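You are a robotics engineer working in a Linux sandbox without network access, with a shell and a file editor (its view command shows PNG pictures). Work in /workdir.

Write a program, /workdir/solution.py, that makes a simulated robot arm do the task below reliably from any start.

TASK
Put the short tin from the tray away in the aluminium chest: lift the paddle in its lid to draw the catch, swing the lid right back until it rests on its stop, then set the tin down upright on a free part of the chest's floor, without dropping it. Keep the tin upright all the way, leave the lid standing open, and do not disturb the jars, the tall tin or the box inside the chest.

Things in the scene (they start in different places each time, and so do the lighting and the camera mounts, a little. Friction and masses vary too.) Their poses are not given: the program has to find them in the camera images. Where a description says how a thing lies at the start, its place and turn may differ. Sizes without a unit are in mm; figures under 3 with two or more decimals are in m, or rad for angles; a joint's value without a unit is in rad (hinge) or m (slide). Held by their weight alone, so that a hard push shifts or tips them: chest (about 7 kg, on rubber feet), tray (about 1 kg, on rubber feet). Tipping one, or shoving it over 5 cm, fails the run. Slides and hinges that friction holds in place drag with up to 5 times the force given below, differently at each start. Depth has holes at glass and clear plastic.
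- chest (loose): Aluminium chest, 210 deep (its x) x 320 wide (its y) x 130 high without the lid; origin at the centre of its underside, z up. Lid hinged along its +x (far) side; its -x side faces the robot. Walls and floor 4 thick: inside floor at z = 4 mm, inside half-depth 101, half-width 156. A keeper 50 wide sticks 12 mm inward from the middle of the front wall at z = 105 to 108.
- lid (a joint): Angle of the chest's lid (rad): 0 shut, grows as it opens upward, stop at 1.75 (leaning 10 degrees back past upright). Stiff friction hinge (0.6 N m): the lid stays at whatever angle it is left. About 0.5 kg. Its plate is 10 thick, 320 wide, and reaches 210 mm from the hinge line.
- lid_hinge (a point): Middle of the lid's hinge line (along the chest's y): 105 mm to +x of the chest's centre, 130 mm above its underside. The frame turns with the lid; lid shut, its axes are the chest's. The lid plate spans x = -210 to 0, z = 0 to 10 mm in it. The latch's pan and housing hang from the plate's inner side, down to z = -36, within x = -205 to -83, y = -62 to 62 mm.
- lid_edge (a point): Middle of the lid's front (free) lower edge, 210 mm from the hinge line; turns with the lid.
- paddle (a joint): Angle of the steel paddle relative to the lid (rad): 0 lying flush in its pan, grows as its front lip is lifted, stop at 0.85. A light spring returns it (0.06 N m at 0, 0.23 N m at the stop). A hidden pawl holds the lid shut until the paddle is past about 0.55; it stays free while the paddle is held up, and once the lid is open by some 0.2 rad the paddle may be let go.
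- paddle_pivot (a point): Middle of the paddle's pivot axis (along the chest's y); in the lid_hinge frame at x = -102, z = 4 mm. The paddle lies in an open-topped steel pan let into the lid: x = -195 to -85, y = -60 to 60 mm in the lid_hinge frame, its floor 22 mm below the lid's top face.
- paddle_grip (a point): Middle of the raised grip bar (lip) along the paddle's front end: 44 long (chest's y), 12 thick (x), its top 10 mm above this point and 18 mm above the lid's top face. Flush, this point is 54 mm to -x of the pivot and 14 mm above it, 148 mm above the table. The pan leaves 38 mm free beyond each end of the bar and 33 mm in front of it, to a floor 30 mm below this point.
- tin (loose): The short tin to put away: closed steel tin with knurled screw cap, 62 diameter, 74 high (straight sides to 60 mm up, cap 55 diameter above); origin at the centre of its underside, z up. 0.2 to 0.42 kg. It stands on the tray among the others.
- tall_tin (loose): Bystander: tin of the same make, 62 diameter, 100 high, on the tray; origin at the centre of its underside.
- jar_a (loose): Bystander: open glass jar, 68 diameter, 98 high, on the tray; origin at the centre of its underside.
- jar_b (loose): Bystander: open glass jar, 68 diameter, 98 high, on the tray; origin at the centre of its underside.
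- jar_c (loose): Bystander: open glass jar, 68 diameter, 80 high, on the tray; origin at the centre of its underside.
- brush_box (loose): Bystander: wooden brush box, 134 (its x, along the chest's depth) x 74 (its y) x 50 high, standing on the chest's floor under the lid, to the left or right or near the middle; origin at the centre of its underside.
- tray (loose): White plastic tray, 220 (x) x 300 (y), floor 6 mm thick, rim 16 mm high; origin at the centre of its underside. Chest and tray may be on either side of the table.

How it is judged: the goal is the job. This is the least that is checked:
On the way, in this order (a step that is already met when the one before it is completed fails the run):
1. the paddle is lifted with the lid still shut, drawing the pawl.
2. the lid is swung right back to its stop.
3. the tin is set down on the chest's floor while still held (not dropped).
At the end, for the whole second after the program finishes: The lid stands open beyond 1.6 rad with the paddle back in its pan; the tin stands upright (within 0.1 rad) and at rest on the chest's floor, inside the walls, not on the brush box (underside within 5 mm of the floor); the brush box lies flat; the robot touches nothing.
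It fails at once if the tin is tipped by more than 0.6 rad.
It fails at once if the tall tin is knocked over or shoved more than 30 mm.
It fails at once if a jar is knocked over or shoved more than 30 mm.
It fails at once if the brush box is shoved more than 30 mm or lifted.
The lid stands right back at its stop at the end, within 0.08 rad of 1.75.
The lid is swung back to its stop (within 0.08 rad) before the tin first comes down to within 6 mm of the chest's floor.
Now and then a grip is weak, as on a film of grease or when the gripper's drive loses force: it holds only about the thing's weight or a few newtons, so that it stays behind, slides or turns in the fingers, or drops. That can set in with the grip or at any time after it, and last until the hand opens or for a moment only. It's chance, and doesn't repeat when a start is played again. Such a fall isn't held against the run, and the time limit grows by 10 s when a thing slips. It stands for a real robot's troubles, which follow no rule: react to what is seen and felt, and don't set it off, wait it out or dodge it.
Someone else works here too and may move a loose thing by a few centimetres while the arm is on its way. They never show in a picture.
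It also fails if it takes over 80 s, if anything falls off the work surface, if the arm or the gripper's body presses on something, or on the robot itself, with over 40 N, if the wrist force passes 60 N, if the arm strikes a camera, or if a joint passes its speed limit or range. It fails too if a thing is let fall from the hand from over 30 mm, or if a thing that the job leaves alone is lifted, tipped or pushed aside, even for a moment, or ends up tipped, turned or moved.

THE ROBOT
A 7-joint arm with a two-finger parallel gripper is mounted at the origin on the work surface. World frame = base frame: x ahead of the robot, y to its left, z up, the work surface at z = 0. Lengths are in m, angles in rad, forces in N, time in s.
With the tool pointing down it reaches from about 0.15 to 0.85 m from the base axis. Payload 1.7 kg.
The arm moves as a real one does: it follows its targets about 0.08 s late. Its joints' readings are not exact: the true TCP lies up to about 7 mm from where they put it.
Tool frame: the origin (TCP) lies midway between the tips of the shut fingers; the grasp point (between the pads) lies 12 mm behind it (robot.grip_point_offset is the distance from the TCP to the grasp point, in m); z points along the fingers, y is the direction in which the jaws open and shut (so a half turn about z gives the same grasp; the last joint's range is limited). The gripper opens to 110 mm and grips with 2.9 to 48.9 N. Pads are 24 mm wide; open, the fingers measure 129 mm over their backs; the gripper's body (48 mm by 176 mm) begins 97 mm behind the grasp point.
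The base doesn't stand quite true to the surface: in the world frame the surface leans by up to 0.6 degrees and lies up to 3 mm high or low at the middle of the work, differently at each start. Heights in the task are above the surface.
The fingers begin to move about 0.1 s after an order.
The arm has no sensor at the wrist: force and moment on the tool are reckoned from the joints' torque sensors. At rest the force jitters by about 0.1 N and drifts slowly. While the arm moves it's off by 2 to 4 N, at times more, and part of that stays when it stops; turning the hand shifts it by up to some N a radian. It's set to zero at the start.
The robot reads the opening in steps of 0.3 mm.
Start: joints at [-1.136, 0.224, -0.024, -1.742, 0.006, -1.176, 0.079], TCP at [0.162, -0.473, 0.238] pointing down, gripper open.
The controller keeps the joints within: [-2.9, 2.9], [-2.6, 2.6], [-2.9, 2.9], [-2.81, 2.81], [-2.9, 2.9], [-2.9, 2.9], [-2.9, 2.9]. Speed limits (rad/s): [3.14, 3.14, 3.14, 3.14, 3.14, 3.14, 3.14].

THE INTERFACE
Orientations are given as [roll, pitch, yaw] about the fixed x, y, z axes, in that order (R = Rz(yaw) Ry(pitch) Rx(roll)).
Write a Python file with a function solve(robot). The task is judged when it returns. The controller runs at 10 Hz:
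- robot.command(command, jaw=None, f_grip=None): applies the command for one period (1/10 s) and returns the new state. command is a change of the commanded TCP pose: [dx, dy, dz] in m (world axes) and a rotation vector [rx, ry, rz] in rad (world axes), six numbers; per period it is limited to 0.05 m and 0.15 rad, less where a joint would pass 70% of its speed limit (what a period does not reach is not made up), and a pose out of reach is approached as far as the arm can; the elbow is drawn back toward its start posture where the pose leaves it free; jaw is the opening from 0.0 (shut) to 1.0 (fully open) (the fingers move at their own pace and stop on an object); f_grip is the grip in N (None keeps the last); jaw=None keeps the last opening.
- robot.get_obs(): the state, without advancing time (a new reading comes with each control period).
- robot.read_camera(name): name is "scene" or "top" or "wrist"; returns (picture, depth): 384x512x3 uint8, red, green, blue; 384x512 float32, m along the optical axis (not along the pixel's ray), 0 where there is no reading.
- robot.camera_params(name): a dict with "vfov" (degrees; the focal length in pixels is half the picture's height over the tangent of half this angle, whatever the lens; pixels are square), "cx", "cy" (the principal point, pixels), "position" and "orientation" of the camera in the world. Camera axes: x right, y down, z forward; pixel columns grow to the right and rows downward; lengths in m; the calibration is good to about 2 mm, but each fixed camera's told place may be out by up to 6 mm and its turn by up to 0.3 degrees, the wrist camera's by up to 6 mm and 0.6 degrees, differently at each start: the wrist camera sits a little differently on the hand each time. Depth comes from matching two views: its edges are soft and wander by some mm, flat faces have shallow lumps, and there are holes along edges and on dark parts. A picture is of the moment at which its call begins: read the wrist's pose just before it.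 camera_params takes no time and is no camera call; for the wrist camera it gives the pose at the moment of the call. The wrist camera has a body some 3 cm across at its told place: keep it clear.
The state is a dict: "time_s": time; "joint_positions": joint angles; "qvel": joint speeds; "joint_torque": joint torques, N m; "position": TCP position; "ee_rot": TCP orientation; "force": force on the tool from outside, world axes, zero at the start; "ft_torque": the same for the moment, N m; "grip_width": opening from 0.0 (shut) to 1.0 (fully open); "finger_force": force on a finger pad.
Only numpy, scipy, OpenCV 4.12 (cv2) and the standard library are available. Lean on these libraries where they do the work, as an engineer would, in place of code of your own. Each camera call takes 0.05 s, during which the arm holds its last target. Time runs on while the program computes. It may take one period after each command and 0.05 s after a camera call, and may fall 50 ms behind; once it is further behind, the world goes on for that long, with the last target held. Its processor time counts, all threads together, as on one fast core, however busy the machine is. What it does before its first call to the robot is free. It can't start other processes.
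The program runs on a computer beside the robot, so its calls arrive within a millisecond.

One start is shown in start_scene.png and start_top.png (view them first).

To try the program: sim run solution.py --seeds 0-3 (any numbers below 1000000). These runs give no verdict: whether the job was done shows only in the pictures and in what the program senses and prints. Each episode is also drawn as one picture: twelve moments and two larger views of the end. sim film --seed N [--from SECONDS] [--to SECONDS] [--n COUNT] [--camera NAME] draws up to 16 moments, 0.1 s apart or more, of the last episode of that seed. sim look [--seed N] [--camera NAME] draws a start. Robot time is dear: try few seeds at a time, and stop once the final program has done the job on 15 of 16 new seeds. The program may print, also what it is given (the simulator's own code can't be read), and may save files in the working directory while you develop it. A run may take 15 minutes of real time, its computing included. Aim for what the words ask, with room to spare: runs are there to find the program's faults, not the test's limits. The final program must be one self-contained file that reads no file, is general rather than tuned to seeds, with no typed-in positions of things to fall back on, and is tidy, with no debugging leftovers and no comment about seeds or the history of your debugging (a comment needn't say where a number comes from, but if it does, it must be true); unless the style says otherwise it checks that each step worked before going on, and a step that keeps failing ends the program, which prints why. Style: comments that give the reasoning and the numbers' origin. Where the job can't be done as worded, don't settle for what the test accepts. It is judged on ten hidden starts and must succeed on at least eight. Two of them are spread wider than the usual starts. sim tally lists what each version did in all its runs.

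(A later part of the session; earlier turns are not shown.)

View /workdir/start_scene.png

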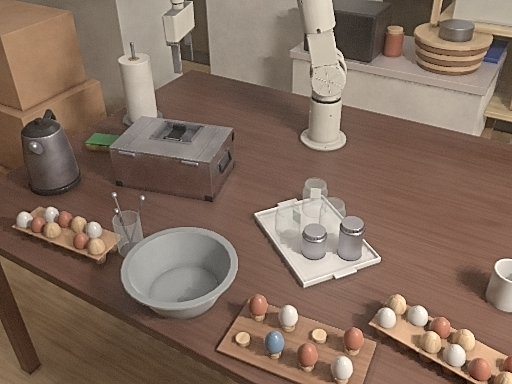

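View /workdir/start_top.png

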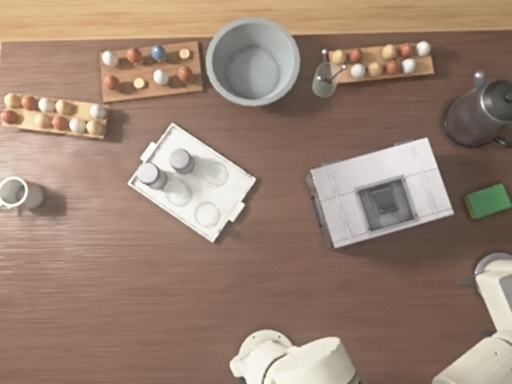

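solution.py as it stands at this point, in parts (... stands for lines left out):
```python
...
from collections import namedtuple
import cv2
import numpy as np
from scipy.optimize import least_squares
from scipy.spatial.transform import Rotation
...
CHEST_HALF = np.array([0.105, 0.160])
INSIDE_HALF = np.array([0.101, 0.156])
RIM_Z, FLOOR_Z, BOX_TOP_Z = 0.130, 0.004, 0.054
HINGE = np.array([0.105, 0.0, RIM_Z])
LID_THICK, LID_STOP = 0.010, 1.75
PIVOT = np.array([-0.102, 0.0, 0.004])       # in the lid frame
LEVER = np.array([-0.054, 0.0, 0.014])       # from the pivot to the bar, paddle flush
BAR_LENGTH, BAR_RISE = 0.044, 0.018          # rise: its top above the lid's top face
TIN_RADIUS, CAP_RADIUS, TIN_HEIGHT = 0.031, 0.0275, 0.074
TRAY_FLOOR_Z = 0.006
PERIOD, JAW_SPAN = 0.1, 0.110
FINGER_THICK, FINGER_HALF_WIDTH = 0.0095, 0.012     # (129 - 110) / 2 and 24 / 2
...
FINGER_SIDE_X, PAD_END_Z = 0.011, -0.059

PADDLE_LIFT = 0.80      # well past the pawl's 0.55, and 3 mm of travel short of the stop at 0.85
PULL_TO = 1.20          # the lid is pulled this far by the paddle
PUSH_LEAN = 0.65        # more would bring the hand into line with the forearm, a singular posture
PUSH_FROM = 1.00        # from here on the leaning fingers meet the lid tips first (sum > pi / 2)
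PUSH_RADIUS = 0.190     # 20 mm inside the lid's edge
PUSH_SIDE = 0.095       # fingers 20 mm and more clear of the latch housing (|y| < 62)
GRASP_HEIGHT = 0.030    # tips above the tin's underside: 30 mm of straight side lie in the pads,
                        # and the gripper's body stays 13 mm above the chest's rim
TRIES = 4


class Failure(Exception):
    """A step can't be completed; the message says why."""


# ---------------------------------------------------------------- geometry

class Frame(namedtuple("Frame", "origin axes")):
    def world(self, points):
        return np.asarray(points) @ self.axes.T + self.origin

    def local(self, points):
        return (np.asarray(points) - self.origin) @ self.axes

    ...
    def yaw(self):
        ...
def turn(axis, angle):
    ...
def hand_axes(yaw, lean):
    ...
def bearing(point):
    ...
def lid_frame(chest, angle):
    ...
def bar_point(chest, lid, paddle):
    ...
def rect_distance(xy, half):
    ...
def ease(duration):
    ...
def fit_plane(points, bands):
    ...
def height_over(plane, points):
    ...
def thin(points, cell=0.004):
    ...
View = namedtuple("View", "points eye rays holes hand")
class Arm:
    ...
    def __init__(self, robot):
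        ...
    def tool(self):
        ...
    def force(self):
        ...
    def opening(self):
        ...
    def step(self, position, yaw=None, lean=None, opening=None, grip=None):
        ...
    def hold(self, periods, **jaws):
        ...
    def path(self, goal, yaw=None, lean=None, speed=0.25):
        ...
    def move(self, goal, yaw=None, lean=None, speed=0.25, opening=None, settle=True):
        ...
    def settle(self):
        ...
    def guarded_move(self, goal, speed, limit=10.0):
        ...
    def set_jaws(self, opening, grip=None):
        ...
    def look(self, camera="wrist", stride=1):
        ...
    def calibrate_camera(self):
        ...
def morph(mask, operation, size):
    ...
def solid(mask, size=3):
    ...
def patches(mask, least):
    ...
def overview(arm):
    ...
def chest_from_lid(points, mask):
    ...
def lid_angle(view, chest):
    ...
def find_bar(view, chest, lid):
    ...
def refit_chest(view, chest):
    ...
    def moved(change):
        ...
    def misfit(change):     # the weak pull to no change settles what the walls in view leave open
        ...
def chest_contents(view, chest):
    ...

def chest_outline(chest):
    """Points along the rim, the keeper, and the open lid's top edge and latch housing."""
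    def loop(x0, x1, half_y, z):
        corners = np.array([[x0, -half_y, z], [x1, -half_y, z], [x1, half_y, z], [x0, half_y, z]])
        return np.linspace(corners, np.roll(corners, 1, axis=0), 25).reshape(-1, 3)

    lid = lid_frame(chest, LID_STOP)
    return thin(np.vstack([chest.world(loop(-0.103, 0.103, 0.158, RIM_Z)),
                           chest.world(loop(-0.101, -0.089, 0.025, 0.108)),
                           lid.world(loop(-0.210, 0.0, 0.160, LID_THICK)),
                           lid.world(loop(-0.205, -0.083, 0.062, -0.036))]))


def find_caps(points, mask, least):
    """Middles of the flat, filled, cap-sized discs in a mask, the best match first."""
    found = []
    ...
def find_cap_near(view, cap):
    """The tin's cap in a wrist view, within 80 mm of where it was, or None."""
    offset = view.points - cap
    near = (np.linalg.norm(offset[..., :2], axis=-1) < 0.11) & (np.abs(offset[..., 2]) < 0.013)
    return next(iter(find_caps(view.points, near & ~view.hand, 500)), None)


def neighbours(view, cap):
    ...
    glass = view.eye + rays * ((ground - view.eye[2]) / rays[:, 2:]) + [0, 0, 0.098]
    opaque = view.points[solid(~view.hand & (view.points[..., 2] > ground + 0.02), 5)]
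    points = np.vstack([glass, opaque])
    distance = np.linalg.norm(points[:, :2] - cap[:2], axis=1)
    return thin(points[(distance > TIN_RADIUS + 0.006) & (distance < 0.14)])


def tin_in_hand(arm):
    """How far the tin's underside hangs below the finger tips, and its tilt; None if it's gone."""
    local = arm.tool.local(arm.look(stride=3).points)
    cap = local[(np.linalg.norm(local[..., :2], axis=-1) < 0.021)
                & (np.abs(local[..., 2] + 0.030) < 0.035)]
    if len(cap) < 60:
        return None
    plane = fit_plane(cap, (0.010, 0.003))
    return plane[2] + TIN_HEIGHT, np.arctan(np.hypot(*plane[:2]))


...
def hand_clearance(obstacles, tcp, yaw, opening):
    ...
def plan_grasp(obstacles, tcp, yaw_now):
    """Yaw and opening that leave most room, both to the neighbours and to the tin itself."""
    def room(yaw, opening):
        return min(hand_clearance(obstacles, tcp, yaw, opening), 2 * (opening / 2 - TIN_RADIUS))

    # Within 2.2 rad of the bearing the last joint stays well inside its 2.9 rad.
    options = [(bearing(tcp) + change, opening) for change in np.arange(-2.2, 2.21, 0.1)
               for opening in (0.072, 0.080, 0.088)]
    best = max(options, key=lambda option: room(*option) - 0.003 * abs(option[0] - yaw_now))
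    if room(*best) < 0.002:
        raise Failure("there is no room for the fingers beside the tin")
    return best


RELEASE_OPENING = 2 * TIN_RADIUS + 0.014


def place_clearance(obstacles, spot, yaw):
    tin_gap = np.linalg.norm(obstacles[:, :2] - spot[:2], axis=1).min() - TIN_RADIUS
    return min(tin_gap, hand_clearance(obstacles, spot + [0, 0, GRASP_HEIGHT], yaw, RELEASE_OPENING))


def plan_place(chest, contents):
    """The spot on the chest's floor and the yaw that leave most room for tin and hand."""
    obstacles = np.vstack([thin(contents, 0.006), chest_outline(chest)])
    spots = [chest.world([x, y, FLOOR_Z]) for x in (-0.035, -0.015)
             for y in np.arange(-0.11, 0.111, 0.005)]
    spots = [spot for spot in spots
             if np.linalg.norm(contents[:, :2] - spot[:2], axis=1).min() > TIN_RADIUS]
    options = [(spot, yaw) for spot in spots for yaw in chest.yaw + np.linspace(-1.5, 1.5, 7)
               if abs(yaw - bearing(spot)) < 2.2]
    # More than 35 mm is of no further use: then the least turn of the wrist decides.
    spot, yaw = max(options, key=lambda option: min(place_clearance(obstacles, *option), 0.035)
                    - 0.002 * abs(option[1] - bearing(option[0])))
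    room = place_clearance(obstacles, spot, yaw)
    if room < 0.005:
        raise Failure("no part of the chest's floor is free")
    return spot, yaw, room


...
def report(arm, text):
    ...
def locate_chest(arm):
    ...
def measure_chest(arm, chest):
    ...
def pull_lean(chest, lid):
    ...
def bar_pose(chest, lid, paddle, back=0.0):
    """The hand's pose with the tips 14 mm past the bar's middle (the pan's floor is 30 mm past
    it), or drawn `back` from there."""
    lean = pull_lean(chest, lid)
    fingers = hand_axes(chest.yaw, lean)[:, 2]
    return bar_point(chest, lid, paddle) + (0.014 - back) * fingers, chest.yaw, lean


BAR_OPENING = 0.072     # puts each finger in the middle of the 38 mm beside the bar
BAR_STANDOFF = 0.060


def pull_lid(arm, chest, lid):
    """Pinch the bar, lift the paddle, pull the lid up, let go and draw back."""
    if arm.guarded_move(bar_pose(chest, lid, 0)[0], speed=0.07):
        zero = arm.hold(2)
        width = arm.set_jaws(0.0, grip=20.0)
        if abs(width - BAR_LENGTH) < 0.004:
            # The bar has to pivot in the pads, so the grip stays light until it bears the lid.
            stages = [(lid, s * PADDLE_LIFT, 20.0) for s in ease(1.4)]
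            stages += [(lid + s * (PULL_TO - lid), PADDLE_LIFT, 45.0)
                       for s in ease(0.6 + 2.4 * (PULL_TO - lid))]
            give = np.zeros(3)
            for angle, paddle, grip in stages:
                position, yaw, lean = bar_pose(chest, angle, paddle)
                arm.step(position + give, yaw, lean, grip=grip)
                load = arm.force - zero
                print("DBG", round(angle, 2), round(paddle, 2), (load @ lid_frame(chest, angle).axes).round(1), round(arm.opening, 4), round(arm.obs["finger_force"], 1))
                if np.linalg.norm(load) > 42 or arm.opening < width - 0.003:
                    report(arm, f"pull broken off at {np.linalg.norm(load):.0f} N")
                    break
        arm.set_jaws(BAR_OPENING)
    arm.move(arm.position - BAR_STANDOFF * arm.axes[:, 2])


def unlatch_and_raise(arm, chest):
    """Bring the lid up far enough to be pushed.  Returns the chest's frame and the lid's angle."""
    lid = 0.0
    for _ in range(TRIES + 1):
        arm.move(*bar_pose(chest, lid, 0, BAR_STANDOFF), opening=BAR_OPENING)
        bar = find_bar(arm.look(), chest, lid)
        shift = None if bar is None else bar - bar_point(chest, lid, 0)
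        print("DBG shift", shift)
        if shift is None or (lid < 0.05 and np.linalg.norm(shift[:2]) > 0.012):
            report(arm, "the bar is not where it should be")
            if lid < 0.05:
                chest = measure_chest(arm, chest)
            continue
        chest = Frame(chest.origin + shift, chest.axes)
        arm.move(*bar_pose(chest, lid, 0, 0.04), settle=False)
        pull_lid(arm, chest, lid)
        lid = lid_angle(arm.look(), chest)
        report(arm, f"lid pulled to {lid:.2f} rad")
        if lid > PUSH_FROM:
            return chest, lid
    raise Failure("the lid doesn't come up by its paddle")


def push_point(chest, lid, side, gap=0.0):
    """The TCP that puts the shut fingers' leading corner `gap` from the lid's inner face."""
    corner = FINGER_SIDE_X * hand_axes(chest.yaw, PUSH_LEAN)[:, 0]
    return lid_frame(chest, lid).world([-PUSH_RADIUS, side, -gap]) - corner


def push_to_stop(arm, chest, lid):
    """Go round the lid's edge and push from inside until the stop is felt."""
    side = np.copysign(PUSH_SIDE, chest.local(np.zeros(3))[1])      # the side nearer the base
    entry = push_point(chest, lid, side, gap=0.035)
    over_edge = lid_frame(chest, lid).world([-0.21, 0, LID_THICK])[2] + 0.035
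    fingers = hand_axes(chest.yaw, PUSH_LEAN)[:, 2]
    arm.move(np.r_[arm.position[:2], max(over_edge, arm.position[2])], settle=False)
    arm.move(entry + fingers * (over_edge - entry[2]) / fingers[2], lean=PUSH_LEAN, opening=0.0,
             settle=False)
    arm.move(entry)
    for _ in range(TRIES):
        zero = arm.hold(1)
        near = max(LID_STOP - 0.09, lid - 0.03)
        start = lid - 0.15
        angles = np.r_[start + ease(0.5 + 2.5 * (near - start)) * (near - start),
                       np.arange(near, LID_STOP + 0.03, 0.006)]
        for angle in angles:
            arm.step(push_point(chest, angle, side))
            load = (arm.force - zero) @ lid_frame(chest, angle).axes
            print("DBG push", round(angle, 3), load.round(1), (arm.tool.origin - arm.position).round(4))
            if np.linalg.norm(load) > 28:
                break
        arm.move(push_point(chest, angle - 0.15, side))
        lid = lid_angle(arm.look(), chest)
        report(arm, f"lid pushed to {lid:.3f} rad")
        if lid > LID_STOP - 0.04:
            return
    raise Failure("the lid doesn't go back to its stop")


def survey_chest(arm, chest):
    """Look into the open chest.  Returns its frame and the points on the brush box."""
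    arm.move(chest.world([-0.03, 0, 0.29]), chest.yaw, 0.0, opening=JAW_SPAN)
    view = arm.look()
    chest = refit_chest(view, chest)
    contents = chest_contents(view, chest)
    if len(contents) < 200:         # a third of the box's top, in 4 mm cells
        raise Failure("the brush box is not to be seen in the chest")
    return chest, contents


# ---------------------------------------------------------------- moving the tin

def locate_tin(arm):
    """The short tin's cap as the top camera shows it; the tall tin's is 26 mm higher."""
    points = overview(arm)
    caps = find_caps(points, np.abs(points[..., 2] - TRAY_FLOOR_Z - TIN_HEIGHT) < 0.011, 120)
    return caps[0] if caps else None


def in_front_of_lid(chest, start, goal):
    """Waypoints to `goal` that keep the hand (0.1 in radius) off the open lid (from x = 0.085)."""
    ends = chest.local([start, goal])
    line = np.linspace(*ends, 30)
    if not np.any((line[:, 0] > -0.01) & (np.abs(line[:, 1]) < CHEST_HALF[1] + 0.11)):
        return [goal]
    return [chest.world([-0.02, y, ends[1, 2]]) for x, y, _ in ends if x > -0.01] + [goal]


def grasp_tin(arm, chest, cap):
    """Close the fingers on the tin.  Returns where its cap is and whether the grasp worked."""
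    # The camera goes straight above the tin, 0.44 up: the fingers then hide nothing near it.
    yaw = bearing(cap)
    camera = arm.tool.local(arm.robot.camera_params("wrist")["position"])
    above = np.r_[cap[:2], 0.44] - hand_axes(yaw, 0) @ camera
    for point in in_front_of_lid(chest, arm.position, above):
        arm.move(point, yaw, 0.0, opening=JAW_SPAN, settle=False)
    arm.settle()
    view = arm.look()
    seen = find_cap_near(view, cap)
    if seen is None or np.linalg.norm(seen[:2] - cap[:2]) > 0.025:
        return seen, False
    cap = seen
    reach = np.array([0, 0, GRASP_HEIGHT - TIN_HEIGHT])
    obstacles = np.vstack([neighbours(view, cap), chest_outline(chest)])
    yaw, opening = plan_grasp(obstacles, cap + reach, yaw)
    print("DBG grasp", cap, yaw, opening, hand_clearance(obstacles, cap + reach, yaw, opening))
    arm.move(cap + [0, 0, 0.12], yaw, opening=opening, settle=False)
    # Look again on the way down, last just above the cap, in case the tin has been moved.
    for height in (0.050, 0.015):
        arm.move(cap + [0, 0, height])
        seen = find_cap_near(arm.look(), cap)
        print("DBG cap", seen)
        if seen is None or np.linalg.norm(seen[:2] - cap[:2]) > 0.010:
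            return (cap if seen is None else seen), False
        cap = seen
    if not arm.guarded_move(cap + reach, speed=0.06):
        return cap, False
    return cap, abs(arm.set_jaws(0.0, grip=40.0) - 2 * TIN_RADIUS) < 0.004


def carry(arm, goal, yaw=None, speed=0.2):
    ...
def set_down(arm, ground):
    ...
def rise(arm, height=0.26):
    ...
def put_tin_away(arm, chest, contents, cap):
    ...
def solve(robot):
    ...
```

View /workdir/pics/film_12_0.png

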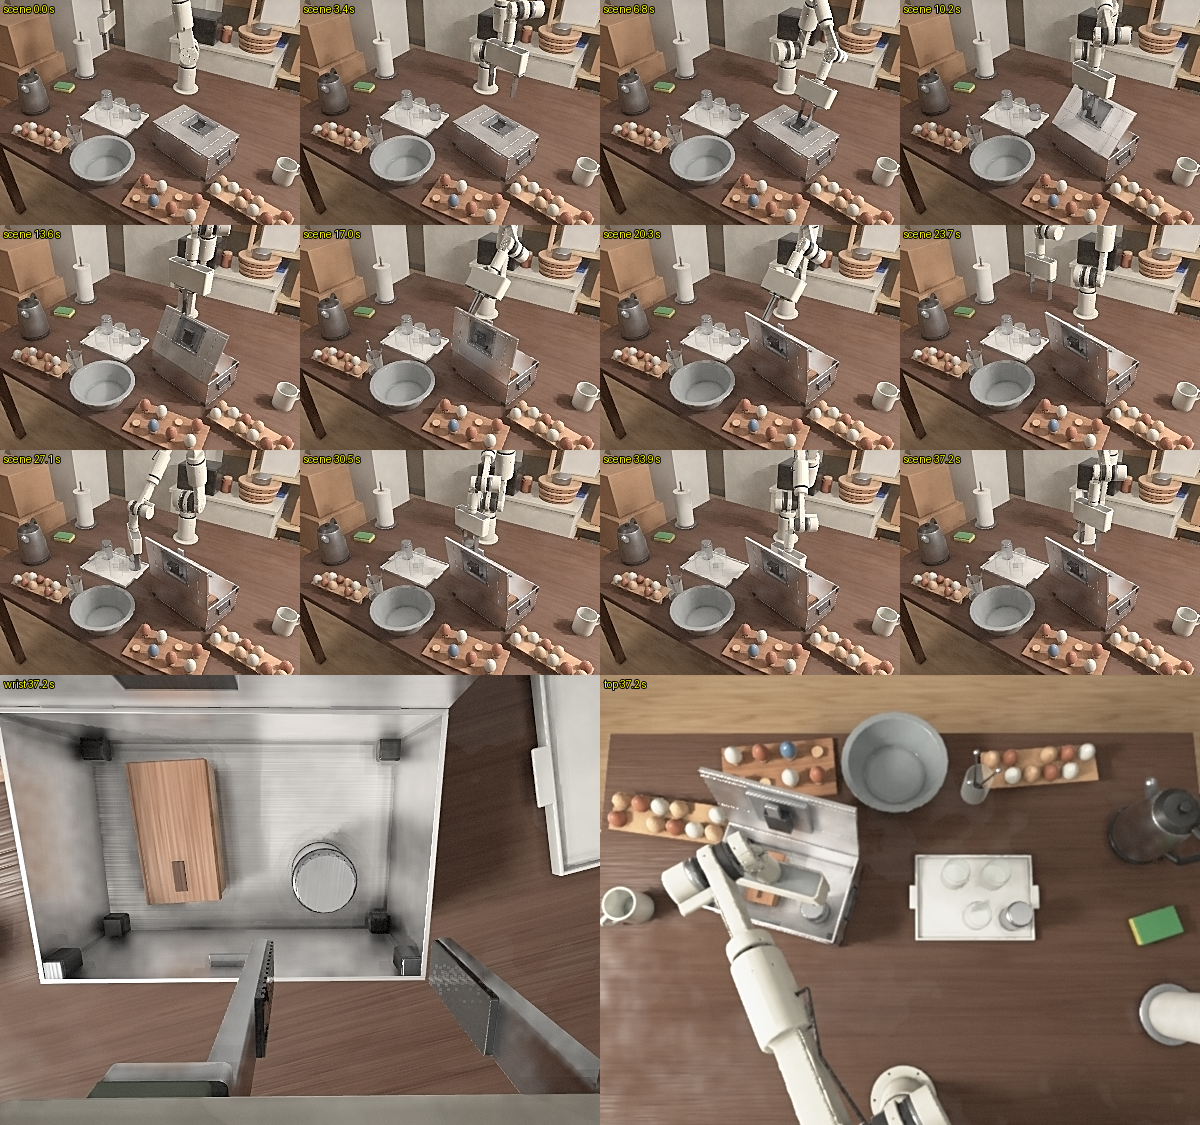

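```bash
cd /workdir; cat > ed.py <<'E'
s=open('solution.py').read()
def rep(a,b):
    global s
    assert s.count(a)==1,a
    s=s.replace(a,b)
def between(a,b,new):
    global s
    i=s.index(a); j=s.index(b,i) if b else len(s)
    s=s[:i]+new+s[j:]
between("GRASP_HEIGHT = 0.030","TRIES = 4",'''BAR_OPENING = 0.072     # puts each finger in the middle of the 38 mm beside the bar
BAR_STANDOFF = 0.060    # from this far back the camera sees the bar past the finger tips
GRASP_HEIGHT = 0.027    # tips above the tin's underside: 33 mm of straight side lie in the pads,
                        # and the gripper's body stays 10 mm above the chest's rim
TIN_GRIP = 28.0         # some seven times the heaviest tin's weight
RELEASE_OPENING = 2 * TIN_RADIUS + 0.014
CLEAR_Z = 0.26          # finger tips well above everything but the open lid
''')
rep("RELEASE_OPENING = 2 * TIN_RADIUS + 0.014\n\n\ndef","def")
rep('''BAR_OPENING = 0.072     # puts each finger in the middle of the 38 mm beside the bar
BAR_STANDOFF = 0.060


''','')
rep('''the keeper, and the open lid's top edge and latch housing."""''','''the keeper, the blocks in the corners (20 mm, estimated from
    pictures), and the open lid's plate and latch housing."""''')
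rep('''    lid = lid_frame(chest, LID_STOP)
    return thin(np.vstack([chest.world(loop(-0.103, 0.103, 0.158, RIM_Z)),
''','''    lid = lid_frame(chest, LID_STOP)
    blocks = [np.r_[(INSIDE_HALF - 0.020) * [x, y], RIM_Z] for x in (-1, 1) for y in (-1, 1)]
    return thin(np.vstack([chest.world(loop(-0.103, 0.103, 0.158, RIM_Z)),
                           chest.world(blocks),
''')
between("def pull_lid","def unlatch_and_raise",'''def pull_lid(arm, chest, lid):
    """Pinch the bar, lift the paddle and pull the lid up; stops early if anything feels wrong."""
    if not arm.guarded_move(bar_pose(chest, lid, 0)[0], speed=0.05):
        return report(arm, "the fingers met something on the way to the bar")
    zero = arm.hold(2)
    width = arm.set_jaws(0.0, grip=20.0)
    if abs(width - BAR_LENGTH) > 0.004:
        return report(arm, "the fingers missed the bar")
    # The bar has to pivot in the pads, so the grip stays light until it bears the lid.
    stages = [(lid, s * PADDLE_LIFT, 20.0) for s in ease(1.4)]
    stages += [(lid + s * (PULL_TO - lid), PADDLE_LIFT, 45.0)
               for s in ease(0.6 + 2.4 * (PULL_TO - lid))]
    sideways, give = chest.axes[:, 1], 0.0
    for angle, paddle, grip in stages:
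        position, yaw, lean = bar_pose(chest, angle, paddle)
        arm.step(position + give * sideways, yaw, lean, grip=grip)
        load = arm.force - zero
        # The two hinges take up errors in their plane, but not along their axes: yield there.
        # Arm and chest give about 0.14 mm per N (measured); a quarter of it per period is stable.
        give = np.clip(give + 3.5e-5 * (load @ sideways), -0.005, 0.005)
        if arm.opening < width - 0.003:
            return report(arm, "the bar slipped out")
        if np.linalg.norm(load) > 46:       # the stiffest hinge takes 3.5 N m / 0.085 m = 41 N
            return report(arm, "the lid resists too hard")
    arm.hold(1)


''')
rep('''        print("DBG shift", shift)
''','''        print("DBG shift", shift if shift is None else shift.round(4))
''')
rep('''        pull_lid(arm, chest, lid)
''','''        pull_lid(arm, chest, lid)
        arm.set_jaws(BAR_OPENING)
        arm.move(arm.position - BAR_STANDOFF * arm.axes[:, 2])
''')
between("def push_to_stop","def survey_chest",'''def push_lid(arm, chest, lid, side):
    """Swing the lid from `lid` until it resists.  Returns the angle that the hand got to."""
    zero = arm.hold(1)
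    start, near = lid - 0.18, LID_STOP - 0.07
    swing = start + ease(0.5 + 2.5 * (near - start)) * (near - start)
    creep = np.arange(near, LID_STOP + 0.07, 0.005)       # 1 mm a period
    drag = []
    for count, angle in enumerate(np.r_[swing, creep]):
        arm.step(push_point(chest, angle, side))
        load = (zero - arm.force) @ lid_frame(chest, angle).axes[:, 2]
        # The stop shows as a rise over the hinge's drag; the chest yields at 21 N (measured).
        if load > 21 or (len(drag) > 3 and load > np.median(drag[-8:]) + 3):
            break
        if count >= len(swing):
            drag.append(load)
    print("DBG push", round(angle, 3), round(load, 1), np.round(drag[-4:], 1))
    return angle


def push_to_stop(arm, chest, lid):
    """Go round the lid's edge, push from inside, and see that the lid has reached its stop."""
    side = np.copysign(PUSH_SIDE, chest.local(np.zeros(3))[1])      # the side nearer the base
    entry = push_point(chest, lid - 0.18, side)                     # 34 mm short of the lid
    over_edge = lid_frame(chest, lid).world([-0.21, 0, LID_THICK])[2] + 0.035
    fingers = hand_axes(chest.yaw, PUSH_LEAN)[:, 2]
    arm.move(np.r_[arm.position[:2], max(over_edge, arm.position[2])], settle=False)
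    arm.move(entry + fingers * (over_edge - entry[2]) / fingers[2], lean=PUSH_LEAN, opening=0.0,
             settle=False)
    for _ in range(TRIES):
        arm.move(push_point(chest, lid - 0.18, side))
        reached = push_lid(arm, chest, lid, side)
        arm.move(push_point(chest, reached - 0.18, side))
        lid = lid_angle(arm.look(), chest)
        report(arm, f"lid pushed to {lid:.2f} rad")
        if lid > LID_STOP - 0.04:       # half the tolerance; the rest is for the measurement
            return
    raise Failure("the lid doesn't go back to its stop")


''')
between("def push_point","def push_lid",'''def push_point(chest, lid, side):
    """The TCP that puts the shut fingers' leading corner on the lid's inner face."""
    corner = FINGER_SIDE_X * hand_axes(chest.yaw, PUSH_LEAN)[:, 0]
    return lid_frame(chest, lid).world([-PUSH_RADIUS, side, 0]) - corner


''')
between("def tin_in_hand","# ------",'''def tin_hang(arm):
    """How far the tin's underside hangs below the finger tips; None if the tin is gone."""
    x, y, z = np.moveaxis(arm.tool.local(arm.look(stride=3).points), -1, 0)
    cap = z[(np.hypot(x, y) < 0.021) & (z > -0.065) & (z < 0.005)]
    return np.median(cap) + TIN_HEIGHT if len(cap) > 60 and arm.opening > 0.045 else None


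''')
between("def locate_tin","def in_front_of_lid",'''def locate_tin(arm, chest):
    """The short tin's cap as the top camera shows it (the tall tin's is 26 mm higher).

    The band around the tray's floor takes in the table and the chest's floor too, where a tin
    that has slipped may stand; failing that it may stand on the brush box.
    """
    for swing in (None, 0.6, -0.6):
        if swing is not None:       # the arm may be hiding it: draw back and to one side
            yaw = bearing(chest.origin) + swing
            travel(arm, chest, np.array([0.3 * np.cos(yaw), 0.3 * np.sin(yaw), CLEAR_Z]), yaw)
        points = overview(arm)
        in_chest = rect_distance(chest.local(points)[..., :2], INSIDE_HALF) < 0
        for ground, region in ((TRAY_FLOOR_Z, True), (BOX_TOP_Z, in_chest)):
            level = np.abs(points[..., 2] - ground - TIN_HEIGHT) < 0.011
            caps = find_caps(points, region & level, 120)
            if caps:
                return caps[0]
    raise Failure("no short tin is to be seen standing upright")


''')
between("def grasp_tin",None,'''def travel(arm, chest, goal, yaw):
    for point in in_front_of_lid(chest, arm.position, goal):
        arm.move(point, yaw, 0.0, opening=JAW_SPAN, settle=False)
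    arm.settle()


def look_down_on(arm, chest, cap):
    """A view from straight above the tin, where the fingers hide nothing that is near it."""
    yaw = bearing(cap)
    camera = hand_axes(yaw, 0) @ arm.tool.local(arm.robot.camera_params("wrist")["position"])
    travel(arm, chest, np.r_[(cap - camera)[:2], CLEAR_Z], yaw)
    return arm.look()


def grasp_tin(arm, chest, cap):
    """Close the fingers on the tin near `cap`.  Returns the place on which it stands."""
    view = look_down_on(arm, chest, cap)
    seen = find_cap_near(view, cap)
    if seen is None or np.linalg.norm(seen[:2] - cap[:2]) > 0.025:
        raise Setback("the tin is not where it was")
    cap = seen
    reach = np.array([0, 0, GRASP_HEIGHT - TIN_HEIGHT])
    obstacles = np.vstack([neighbours(view, cap), chest_outline(chest)])
    yaw, opening = plan_grasp(obstacles, cap + reach, arm.yaw)
    print("DBG grasp", cap.round(4), round(yaw, 2), opening, hand_clearance(obstacles, cap + reach, yaw, opening).round(4))
    # Turn up here, where the gripper's body is above the open lid.
    arm.move(np.r_[cap[:2], CLEAR_Z], yaw, opening=opening, settle=False)
    # Look again on the way down, last just above the cap, in case the tin has been moved.
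    for height in (0.050, 0.012):
        arm.move(cap + [0, 0, height])
        seen = find_cap_near(arm.look(), cap)
        if seen is None or np.linalg.norm(seen[:2] - cap[:2]) > 0.007:
            raise Setback("the tin is not where it was")
        cap = seen
    if not arm.guarded_move(cap + reach, speed=0.05):
        raise Setback("the fingers met something beside the tin")
    width = arm.set_jaws(0.0, grip=TIN_GRIP)
    if abs(width - 2 * TIN_RADIUS) > 0.004 or arm.obs["finger_force"] < TIN_GRIP / 2:
        raise Setback("the fingers have no firm hold of the tin")
    return cap - [0, 0, TIN_HEIGHT]


def carry(arm, underside, hang, yaw=None):
    """Bring the tin's underside to a point.  Returns how low it hangs then.

    Pictures would make the move jerky, so on the way only the jaws are watched: they close by
    7 mm when the tin has slid down to its cap, and the move is then planned anew.
    """
    while True:
        width, steady = arm.opening, True
        for pose in arm.path(underside + [0, 0, hang], yaw, speed=0.2):
            arm.step(*pose)
            steady = arm.opening > width - 0.003
            if not steady:
                break
        hang = tin_hang(arm)
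        print("DBG carry", round(arm.obs["time_s"], 2), hang and round(hang, 4), round(arm.opening, 4), round(arm.obs["finger_force"], 1)) if hang is None or abs(hang - GRASP_HEIGHT) > 0.0015 else None
        if hang is None:
            raise Setback("the tin has slipped out of the fingers")
        if steady:
            return hang


def set_down(arm, spot, hang):
    """Lower the tin onto `spot` until the ground is felt to bear it."""
    # The first halt is higher than the 33 mm by which the tin can slide unnoticed by the jaws.
    for height in (0.040, 0.006):
        if arm.position[2] - hang > spot[2] + height:
            hang = carry(arm, spot + [0, 0, height], hang)
    zero = arm.hold(2)
    while arm.position[2] - hang > spot[2] - 0.006:
        arm.step(arm.position - [0, 0, 0.001])
        if arm.force[2] - zero[2] > 6:      # the heaviest tin's 4 N, and the reading's scatter
            break
    # A weak grip lets the tin slide up instead of bearing down, so its height has the last word.
    hang = tin_hang(arm)
    print("DBG down", hang and (arm.tool.origin[2] - hang - spot[2]).round(4), (arm.force - zero).round(1))
    if hang is None:
        raise Setback("the tin has slipped out of the fingers")
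    if arm.tool.origin[2] - hang > spot[2] + 0.005:
        raise Setback("the tin has come to rest too high")


def move_tin(arm, chest, contents, cap):
    """Take the tin and stand it on the chest's floor.  Returns the spot."""
    spot, yaw = plan_place(chest, contents)
    start = grasp_tin(arm, chest, cap)
    level = chest.origin[2] + RIM_Z + 0.035      # over the rim even after an unnoticed slide
    # Lift a little first: a tin that doesn't hold is then put back from next to no height.
    hang = GRASP_HEIGHT
    for height in (start[2] + 0.015, level):
        hang = carry(arm, np.r_[start[:2], height], hang)
        if hang > GRASP_HEIGHT + 0.005:
            set_down(arm, start, hang)
            raise Setback("the tin slid in the fingers and was put back")
    for point in in_front_of_lid(chest, arm.position, np.r_[spot[:2], level]):
        hang = carry(arm, point, hang, yaw)
    # Chest or brush box may have been moved since they were surveyed.
    arm.settle()
    view = arm.look()
    now = refit_chest(view, chest)
    contents = np.vstack([now.world(chest.local(contents)), chest_contents(view, now)])
    spot = now.world(chest.local(spot))
    print("DBG place", now.local(spot).round(3), round(yaw - now.yaw, 2), chest.local(now.origin).round(4), place_clearance(np.vstack([contents, chest_outline(now)]), spot, yaw).round(4))
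    if place_clearance(contents, spot, yaw) < 0.012:
        spot, yaw = plan_place(now, contents)
    if np.linalg.norm(spot[:2] - arm.position[:2]) > 0.005 or abs(yaw - arm.yaw) > 0.01:
        hang = carry(arm, np.r_[spot[:2], level], hang, yaw)
    set_down(arm, spot, hang)
    return spot


def let_go(arm):
    """Open the fingers just enough, and draw them straight up."""
    arm.set_jaws(max(RELEASE_OPENING, min(arm.opening, JAW_SPAN)))
    arm.move(np.r_[arm.position[:2], CLEAR_Z], speed=0.2)


def put_tin_away(arm, chest, contents):
    cap = None
    for _ in range(TRIES + 2):
        if cap is None:
            cap = locate_tin(arm, chest)
        try:
            spot = move_tin(arm, chest, contents, cap)
            let_go(arm)
            # Only an upright tin shows a flat cap, and only one on the floor shows it this high.
            expected = spot + [0, 0, TIN_HEIGHT]
            seen = find_cap_near(arm.look(), expected)
            print("DBG end", seen is not None and (seen - expected).round(4))
            if seen is not None and np.all(np.abs(seen - expected) < [0.015, 0.015, 0.006]):
                return
            raise Setback("the tin doesn't stand where it was put")
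        except Setback as reason:
            report(arm, reason)
            let_go(arm)
            below = np.r_[arm.position[:2], chest.origin[2] + FLOOR_Z + TIN_HEIGHT]
            cap = find_cap_near(arm.look(), below)
    raise Failure("the tin could not be put away")


def solve(robot):
    cv2.setNumThreads(1)        # processor time counts over all threads
    arm = Arm(robot)
    try:
        arm.calibrate_camera()
        chest, lid = unlatch_and_raise(arm, locate_chest(arm))
        print("DBG chest", chest.origin.round(3), round(chest.yaw, 2))
        push_to_stop(arm, chest, lid)
        put_tin_away(arm, *survey_chest(arm, chest))
        report(arm, "the tin stands in the open chest")
    except Failure as reason:
        report(arm, f"giving up: {reason}")
''')
rep('''the message says why."""
''','''the message says why."""


class Setback(Exception):
    """A try at moving the tin went wrong in a way that another try may mend."""
''')
rep('''    room = place_clearance(obstacles, spot, yaw)
    if room < 0.005:''','''    if place_clearance(obstacles, spot, yaw) < 0.005:''')
rep("    return spot, yaw, room","    return spot, yaw")
rep("within 80 mm of where it was","within 0.13 of where it is expected")
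rep("axis=-1) < 0.11) & (np.abs(offset","axis=-1) < 0.16) & (np.abs(offset")
rep('raise Failure("there is no room for the fingers','raise Setback("there is no room for the fingers')
rep('''    x, y, z = np.moveaxis(arm.tool.local(arm.look(stride=3).points), -1, 0)
''','''    points = arm.look(stride=3).points
    x, y, z = np.moveaxis(arm.tool.local(points), -1, 0)
''')
open('solution.py','w').write(s)
E
python3 ed.py && cat solution.py wrap.txt > dev.py && sim run dev.py --seeds 2-9
```

```text
seed 2: ran (38.66 s, 0.06 s of it while the program computed)
  peaks (forces smoothed over 0.04 s; joint_speed as a share of its limit): {'wrist_N': 15.59, 'joint_speed': 0.44}
  printed:
    DBG shift [-0.0032  0.0034 -0.0006]
     12.8 s  lid pulled to 1.16 rad
    DBG chest [0.504 0.27  0.005] -0.22
    DBG push 1.76 11.2 [3.6 5.3 5.7 3.8]
     20.4 s  lid pushed to 1.75 rad
    DBG grasp [ 0.5932 -0.0908  0.0826] -0.55 0.088 0.0199
    DBG place [-0.015 -0.1    0.004] 1.5 [ 0.0003  0.0002 -0.0006] 0.0234
    DBG down -0.0012 [-2.1 -1.2  8. ]
    DBG end [ 0.0033 -0.0016 -0.0006]
     37.3 s  the tin stands in the open chest
    key 2888285 qmax [1.14 0.63 0.59 2.17 0.78 1.84 1.51] q6min 0.67 q4min 0.85
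seed 3: ran (50.31 s, 0.06 s of it while the program computed)
  peaks (forces smoothed over 0.04 s; joint_speed as a share of its limit): {'wrist_N': 15.55, 'joint_speed': 0.48}
  printed:
    DBG shift [-0.0023  0.     -0.001 ]
     11.4 s  lid pulled to 1.14 rad
    DBG chest [ 0.572 -0.197  0.001] 0.06
    DBG push 1.76 11.8 [6.6 5.1 5.5 5.3]
     19.1 s  lid pushed to 1.75 rad
    DBG grasp [0.5375 0.378  0.0837] 0.61 0.088 0.0258
    DBG place [-0.035  0.085  0.004] -0.5 [ 0.0018  0.0016 -0.0002] 0.0233
    DBG down -0.0014 [-0.8  1.3  9. ]
    DBG end False
     35.2 s  the tin doesn't stand where it was put
    DBG grasp [ 0.5367 -0.1141  0.0799] -0.71 0.088 0.0202
    DBG place [-0.035  0.085  0.004] -0.5 [ 0.0019  0.0017 -0.0001] 0.0228
    DBG down -0.0016 [-0.1  3.2 10.4]
    DBG end [ 0.0008 -0.0008 -0.0006]
     49.0 s  the tin stands in the open chest
    key 2915481 qmax [1.14 0.74 0.36 2.14 0.38 1.9  0.76] q6min 0.47 q4min 0.65
seed 4: ran (48.68 s, 0.13 s of it while the program computed)
  peaks (forces smoothed over 0.04 s; joint_speed as a share of its limit): {'wrist_N': 14.53, 'joint_speed': 0.47}
  printed:
    DBG shift [-0.0026  0.0025 -0.0002]
     12.6 s  lid pulled to 1.19 rad
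    DBG chest [0.541 0.204 0.006] -0.22
    DBG push 1.76 11.0 [4.9 5.2 5.2 5.3]
     20.1 s  lid pushed to 1.75 rad
    DBG grasp [ 0.5613 -0.1344  0.0869] -1.14 0.088 0.0292
    DBG carry 29.28 0.0341 0.0614 28.0
    DBG carry 30.03 0.0342 0.0614 28.0
    DBG carry 30.48 0.0341 0.0614 28.0
    DBG down -0.0002 [-2.4 -1.9  8.2]
     31.5 s  the tin slid in the fingers and was put back
    DBG grasp [ 0.5621 -0.1345  0.0869] -1.13 0.088 0.0291
    DBG place [-0.035 -0.08   0.004] -0.0 [-0.0016 -0.0007  0.0002] 0.0294
    DBG down -0.0016 [-2.1 -2.2 12.6]
    DBG end [ 0.0016 -0.0001 -0.    ]
     47.3 s  the tin stands in the open chest
    key 2881076 qmax [1.14 0.66 0.54 2.16 0.73 1.88 1.36] q6min 0.6 q4min 0.77
seed 5: ran (37.26 s, 0.06 s of it while the program computed)
  peaks (forces smoothed over 0.04 s; joint_speed as a share of its limit): {'wrist_N': 15.51, 'joint_speed': 0.47}
  printed:
    DBG shift [-0.0015  0.001  -0.0001]
     11.1 s  lid pulled to 1.17 rad
    DBG chest [ 0.495 -0.239  0.001] -0.11
    DBG push 1.765 12.4 [4.9 4.5 4.7 5.1]
     18.9 s  lid pushed to 1.75 rad
    DBG grasp [0.6421 0.1867 0.0845] 0.68 0.088 0.025
    DBG place [-0.035 -0.08   0.004] -0.0 [-0.0015 -0.0002 -0.0008] 0.0261
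    DBG down -0.001 [-0.2  1.   9.3]
    DBG end [ 0.0013 -0.0023  0.0001]
     35.9 s  the tin stands in the open chest
    key 2898061 qmax [1.14 0.71 0.3  2.13 0.25 1.92 0.57] q6min 0.48 q4min 0.78
seed 6: ran (51.0 s, 0.15 s of it while the program computed)
  peaks (forces smoothed over 0.04 s; joint_speed as a share of its limit): {'wrist_N': 15.35, 'joint_speed': 0.44}
  printed:
    DBG shift [-0.002   0.0023  0.0003]
     12.4 s  lid pulled to 1.19 rad
    DBG chest [0.513 0.207 0.007] -0.05
    DBG push 1.76 10.0 [7.  6.6 5.6 5.2]
     19.9 s  lid pushed to 1.75 rad
    DBG grasp [ 0.4548 -0.1541  0.0863] -1.63 0.088 0.0222
    DBG place [-0.035  0.075  0.004] -0.0 [ 0.0004  0.0007 -0.0008] 0.0355
    DBG down -0.0004 [-0.5 -0.7  7.3]
    DBG end False
     36.0 s  the tin doesn't stand where it was put
    DBG grasp [0.4848 0.2821 0.0847] 0.03 0.088 0.0259
    DBG place [-0.035  0.075  0.004] 0.0 [ 0.0004  0.0006 -0.0009] 0.0355
    DBG down -0.0005 [-0.8 -1.2  9.5]
    DBG end [0.001  0.0004 0.0006]
     49.6 s  the tin stands in the open chest
    key 3256783 qmax [1.14 0.65 0.54 2.21 0.61 1.92 1.37] q6min 0.56 q4min 0.78
seed 7: ran (36.55 s)
  peaks (forces smoothed over 0.04 s; joint_speed as a share of its limit): {'wrist_N': 15.25, 'joint_speed': 0.46}
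  printed:
    DBG shift [-0.0007  0.0013 -0.0002]
     11.3 s  lid pulled to 1.17 rad
    DBG chest [ 0.542 -0.166  0.004] -0.13
    DBG push 1.765 12.0 [5.4 5.6 5.4 7.1]
     19.1 s  lid pushed to 1.75 rad
    DBG grasp [0.4463 0.4182 0.0888] 0.75 0.088 0.0322
    DBG place [-0.035  0.08   0.004] -0.0 [ 0.0019  0.0016 -0.    ] 0.0305
    DBG down -0.0015 [ 0.6 -0.6  6.5]
    DBG end [ 0.001  -0.0025  0.    ]
     35.2 s  the tin stands in the open chest
    key 2705958 qmax [1.14 0.72 0.34 2.14 0.17 1.95 0.25] q6min 0.44 q4min 0.69
seed 8: ran (38.18 s, 0.07 s of it while the program computed)
  peaks (forces smoothed over 0.04 s; joint_speed as a share of its limit): {'wrist_N': 15.88, 'joint_speed': 0.43}
  printed:
    DBG shift [-0.0023  0.003   0.    ]
     12.6 s  lid pulled to 1.19 rad
    DBG chest [0.465 0.253 0.004] 0.17
    DBG push 1.76 15.8 [6.5 6.1 6.1 8.7]
     20.2 s  lid pushed to 1.74 rad
    DBG grasp [ 0.5489 -0.179   0.0836] -0.32 0.088 0.0256
    DBG place [-0.035  0.075  0.004] -0.0 [-0.      0.0014 -0.0002] 0.0355
    DBG down -0.0017 [-1.3 -1.   6.8]
    DBG end [ 0.0013 -0.0013 -0.0002]
     36.8 s  the tin stands in the open chest
    key 3159411 qmax [1.14 0.64 0.58 2.24 0.45 1.94 0.86] q6min 0.5 q4min 0.82
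seed 9: stopped at 80.00 s: out of time (80.0 s, 0.12 s of it while the program computed)
  peaks (forces smoothed over 0.04 s; joint_speed as a share of its limit): {'wrist_N': 15.05, 'joint_speed': 0.47}
  printed:
    Traceback (most recent call last):
      File "/workdir/dev.py", line 792, in put_tin_away
        raise Setback("the tin doesn't stand where it was put")
    program.Setback: the tin doesn't stand where it was put
    
    During handling of the above exception, another exception occurred:
    
    Traceback (most recent call last):
      File "/workdir/dev.py", line 825, in solve
        try: _solve(W())
             ~~~~~~^^^^^
      File "/workdir/dev.py", line 809, in solve
        put_tin_away(arm, *survey_chest(arm, chest))
        ~~~~~~~~~~~~^^^^^^^^^^^^^^^^^^^^^^^^^^^^^^^^
      File "/workdir/dev.py", line 795, in put_tin_away
        let_go(arm)
        ~~~~~~^^^^^
      File "/workdir/dev.py", line 774, in let_go
        arm.set_jaws(max(RELEASE_OPENING, min(arm.opening, JAW_SPAN)))
        ~~~~~~~~~~~~^^^^^^^^^^^^^^^^^^^^^^^^^^^^^^^^^^^^^^^^^^^^^^^^^^
      File "/workdir/dev.py", line 222, in set_jaws
        self.hold(1)
        ~~~~~~~~~^^^
      File "/workdir/dev.py", line 174, in hold
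        self.step(self.position, **jaws)
        ~~~~~~~~~^^^^^^^^^^^^^^^^^^^^^^^
      File "/workdir/dev.py", line 166, in step
        self.obs = self.robot.command(np.r_[position - self.position, spin], jaw=jaw, f_grip=grip)
                   ~~~~~~~~~~~~~~~~~~^^^^^^^^^^^^^^^^^^^^^^^^^^^^^^^^^^^^^^^^^^^^^^^^^^^^^^^^^^^^^
      File "/workdir/dev.py", line 821, in command
        o=robot.command(c,jaw=jaw,f_grip=f_grip); L.append(o); return o
    Over: ended
    
    During handling of the above exception, another exception occurred:
    
    Traceback (most recent call last):
      File "/workdir/dev.py", line 829, in solve
        pickle.dump((L,S),open('d/r_%d.pkl'%key,'wb'))
        ~~~~~~~~~~~^^^^^^^^^^^^^^^^^^^^^^^^^^^^^^^^^^^
    OSError: [Errno 27] File too large
    DBG shift [-0.0038  0.0003 -0.0008]
     10.9 s  lid pulled to 1.17 rad
    DBG chest [ 0.48  -0.287  0.004] 0.17
    DBG push 1.775 9.6 [5.7 5.2 4.6 5. ]
     18.9 s  lid pushed to 1.77 rad
    DBG grasp [0.5049 0.2128 0.0831] 0.7 0.088 0.0243
    DBG place [-0.015  0.1    0.004] -1.5 [ 0.0018  0.0023 -0.0003] 0.0233
    DBG down -0.0019 [ 0.2  1.1 10.7]
    DBG end False
     37.0 s  the tin doesn't stand where it was put
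    DBG grasp [ 0.454  -0.1924  0.0826] -1.3 0.088 0.0233
    DBG place [-0.015  0.1    0.004] -1.5 [ 0.0019  0.0024 -0.0002] 0.0229
    DBG down -0.0021 [-2.3  1.4  9.6]
    DBG end False
     51.2 s  the tin doesn't stand where it was put
    DBG grasp [ 0.4532 -0.1905  0.0828] -1.3 0.088 0.025
    DBG place [-0.015  0.1    0.004] -1.5 [ 0.002   0.0024 -0.0001] 0.0228
    DBG down -0.0021 [-1.9  0.1 11.4]
    DBG end False
     65.5 s  the tin doesn't stand where it was put
    DBG grasp [ 0.4532 -0.1907  0.0826] -1.3 0.088 0.0239
    DBG place [-0.015  0.1    0.004] -1.5 [ 0.002   0.0024 -0.0001] 0.0228
    DBG down -0.0021 [-0.2  1.3 11.2]
    DBG end False
     79.7 s  the tin doesn't stand where it was put
    key 2984829 qmax [1.14 0.61 0.36 2.14 0.64 1.85 1.86] q6min 0.68 q4min 0.88
seed 2 drawn, picture: /workdir/pics/film_20_2.png
seed 3 drawn, picture: /workdir/pics/film_20_3.png
seed 4 drawn, picture: /workdir/pics/film_20_4.png
seed 5 drawn, picture: /workdir/pics/film_20_5.png
seed 6 drawn, picture: /workdir/pics/film_20_6.png
seed 7 drawn, picture: /workdir/pics/film_20_7.png
seed 8 drawn, picture: /workdir/pics/film_20_8.png
seed 9 drawn, picture: /workdir/pics/film_20_9.png
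8 run
```

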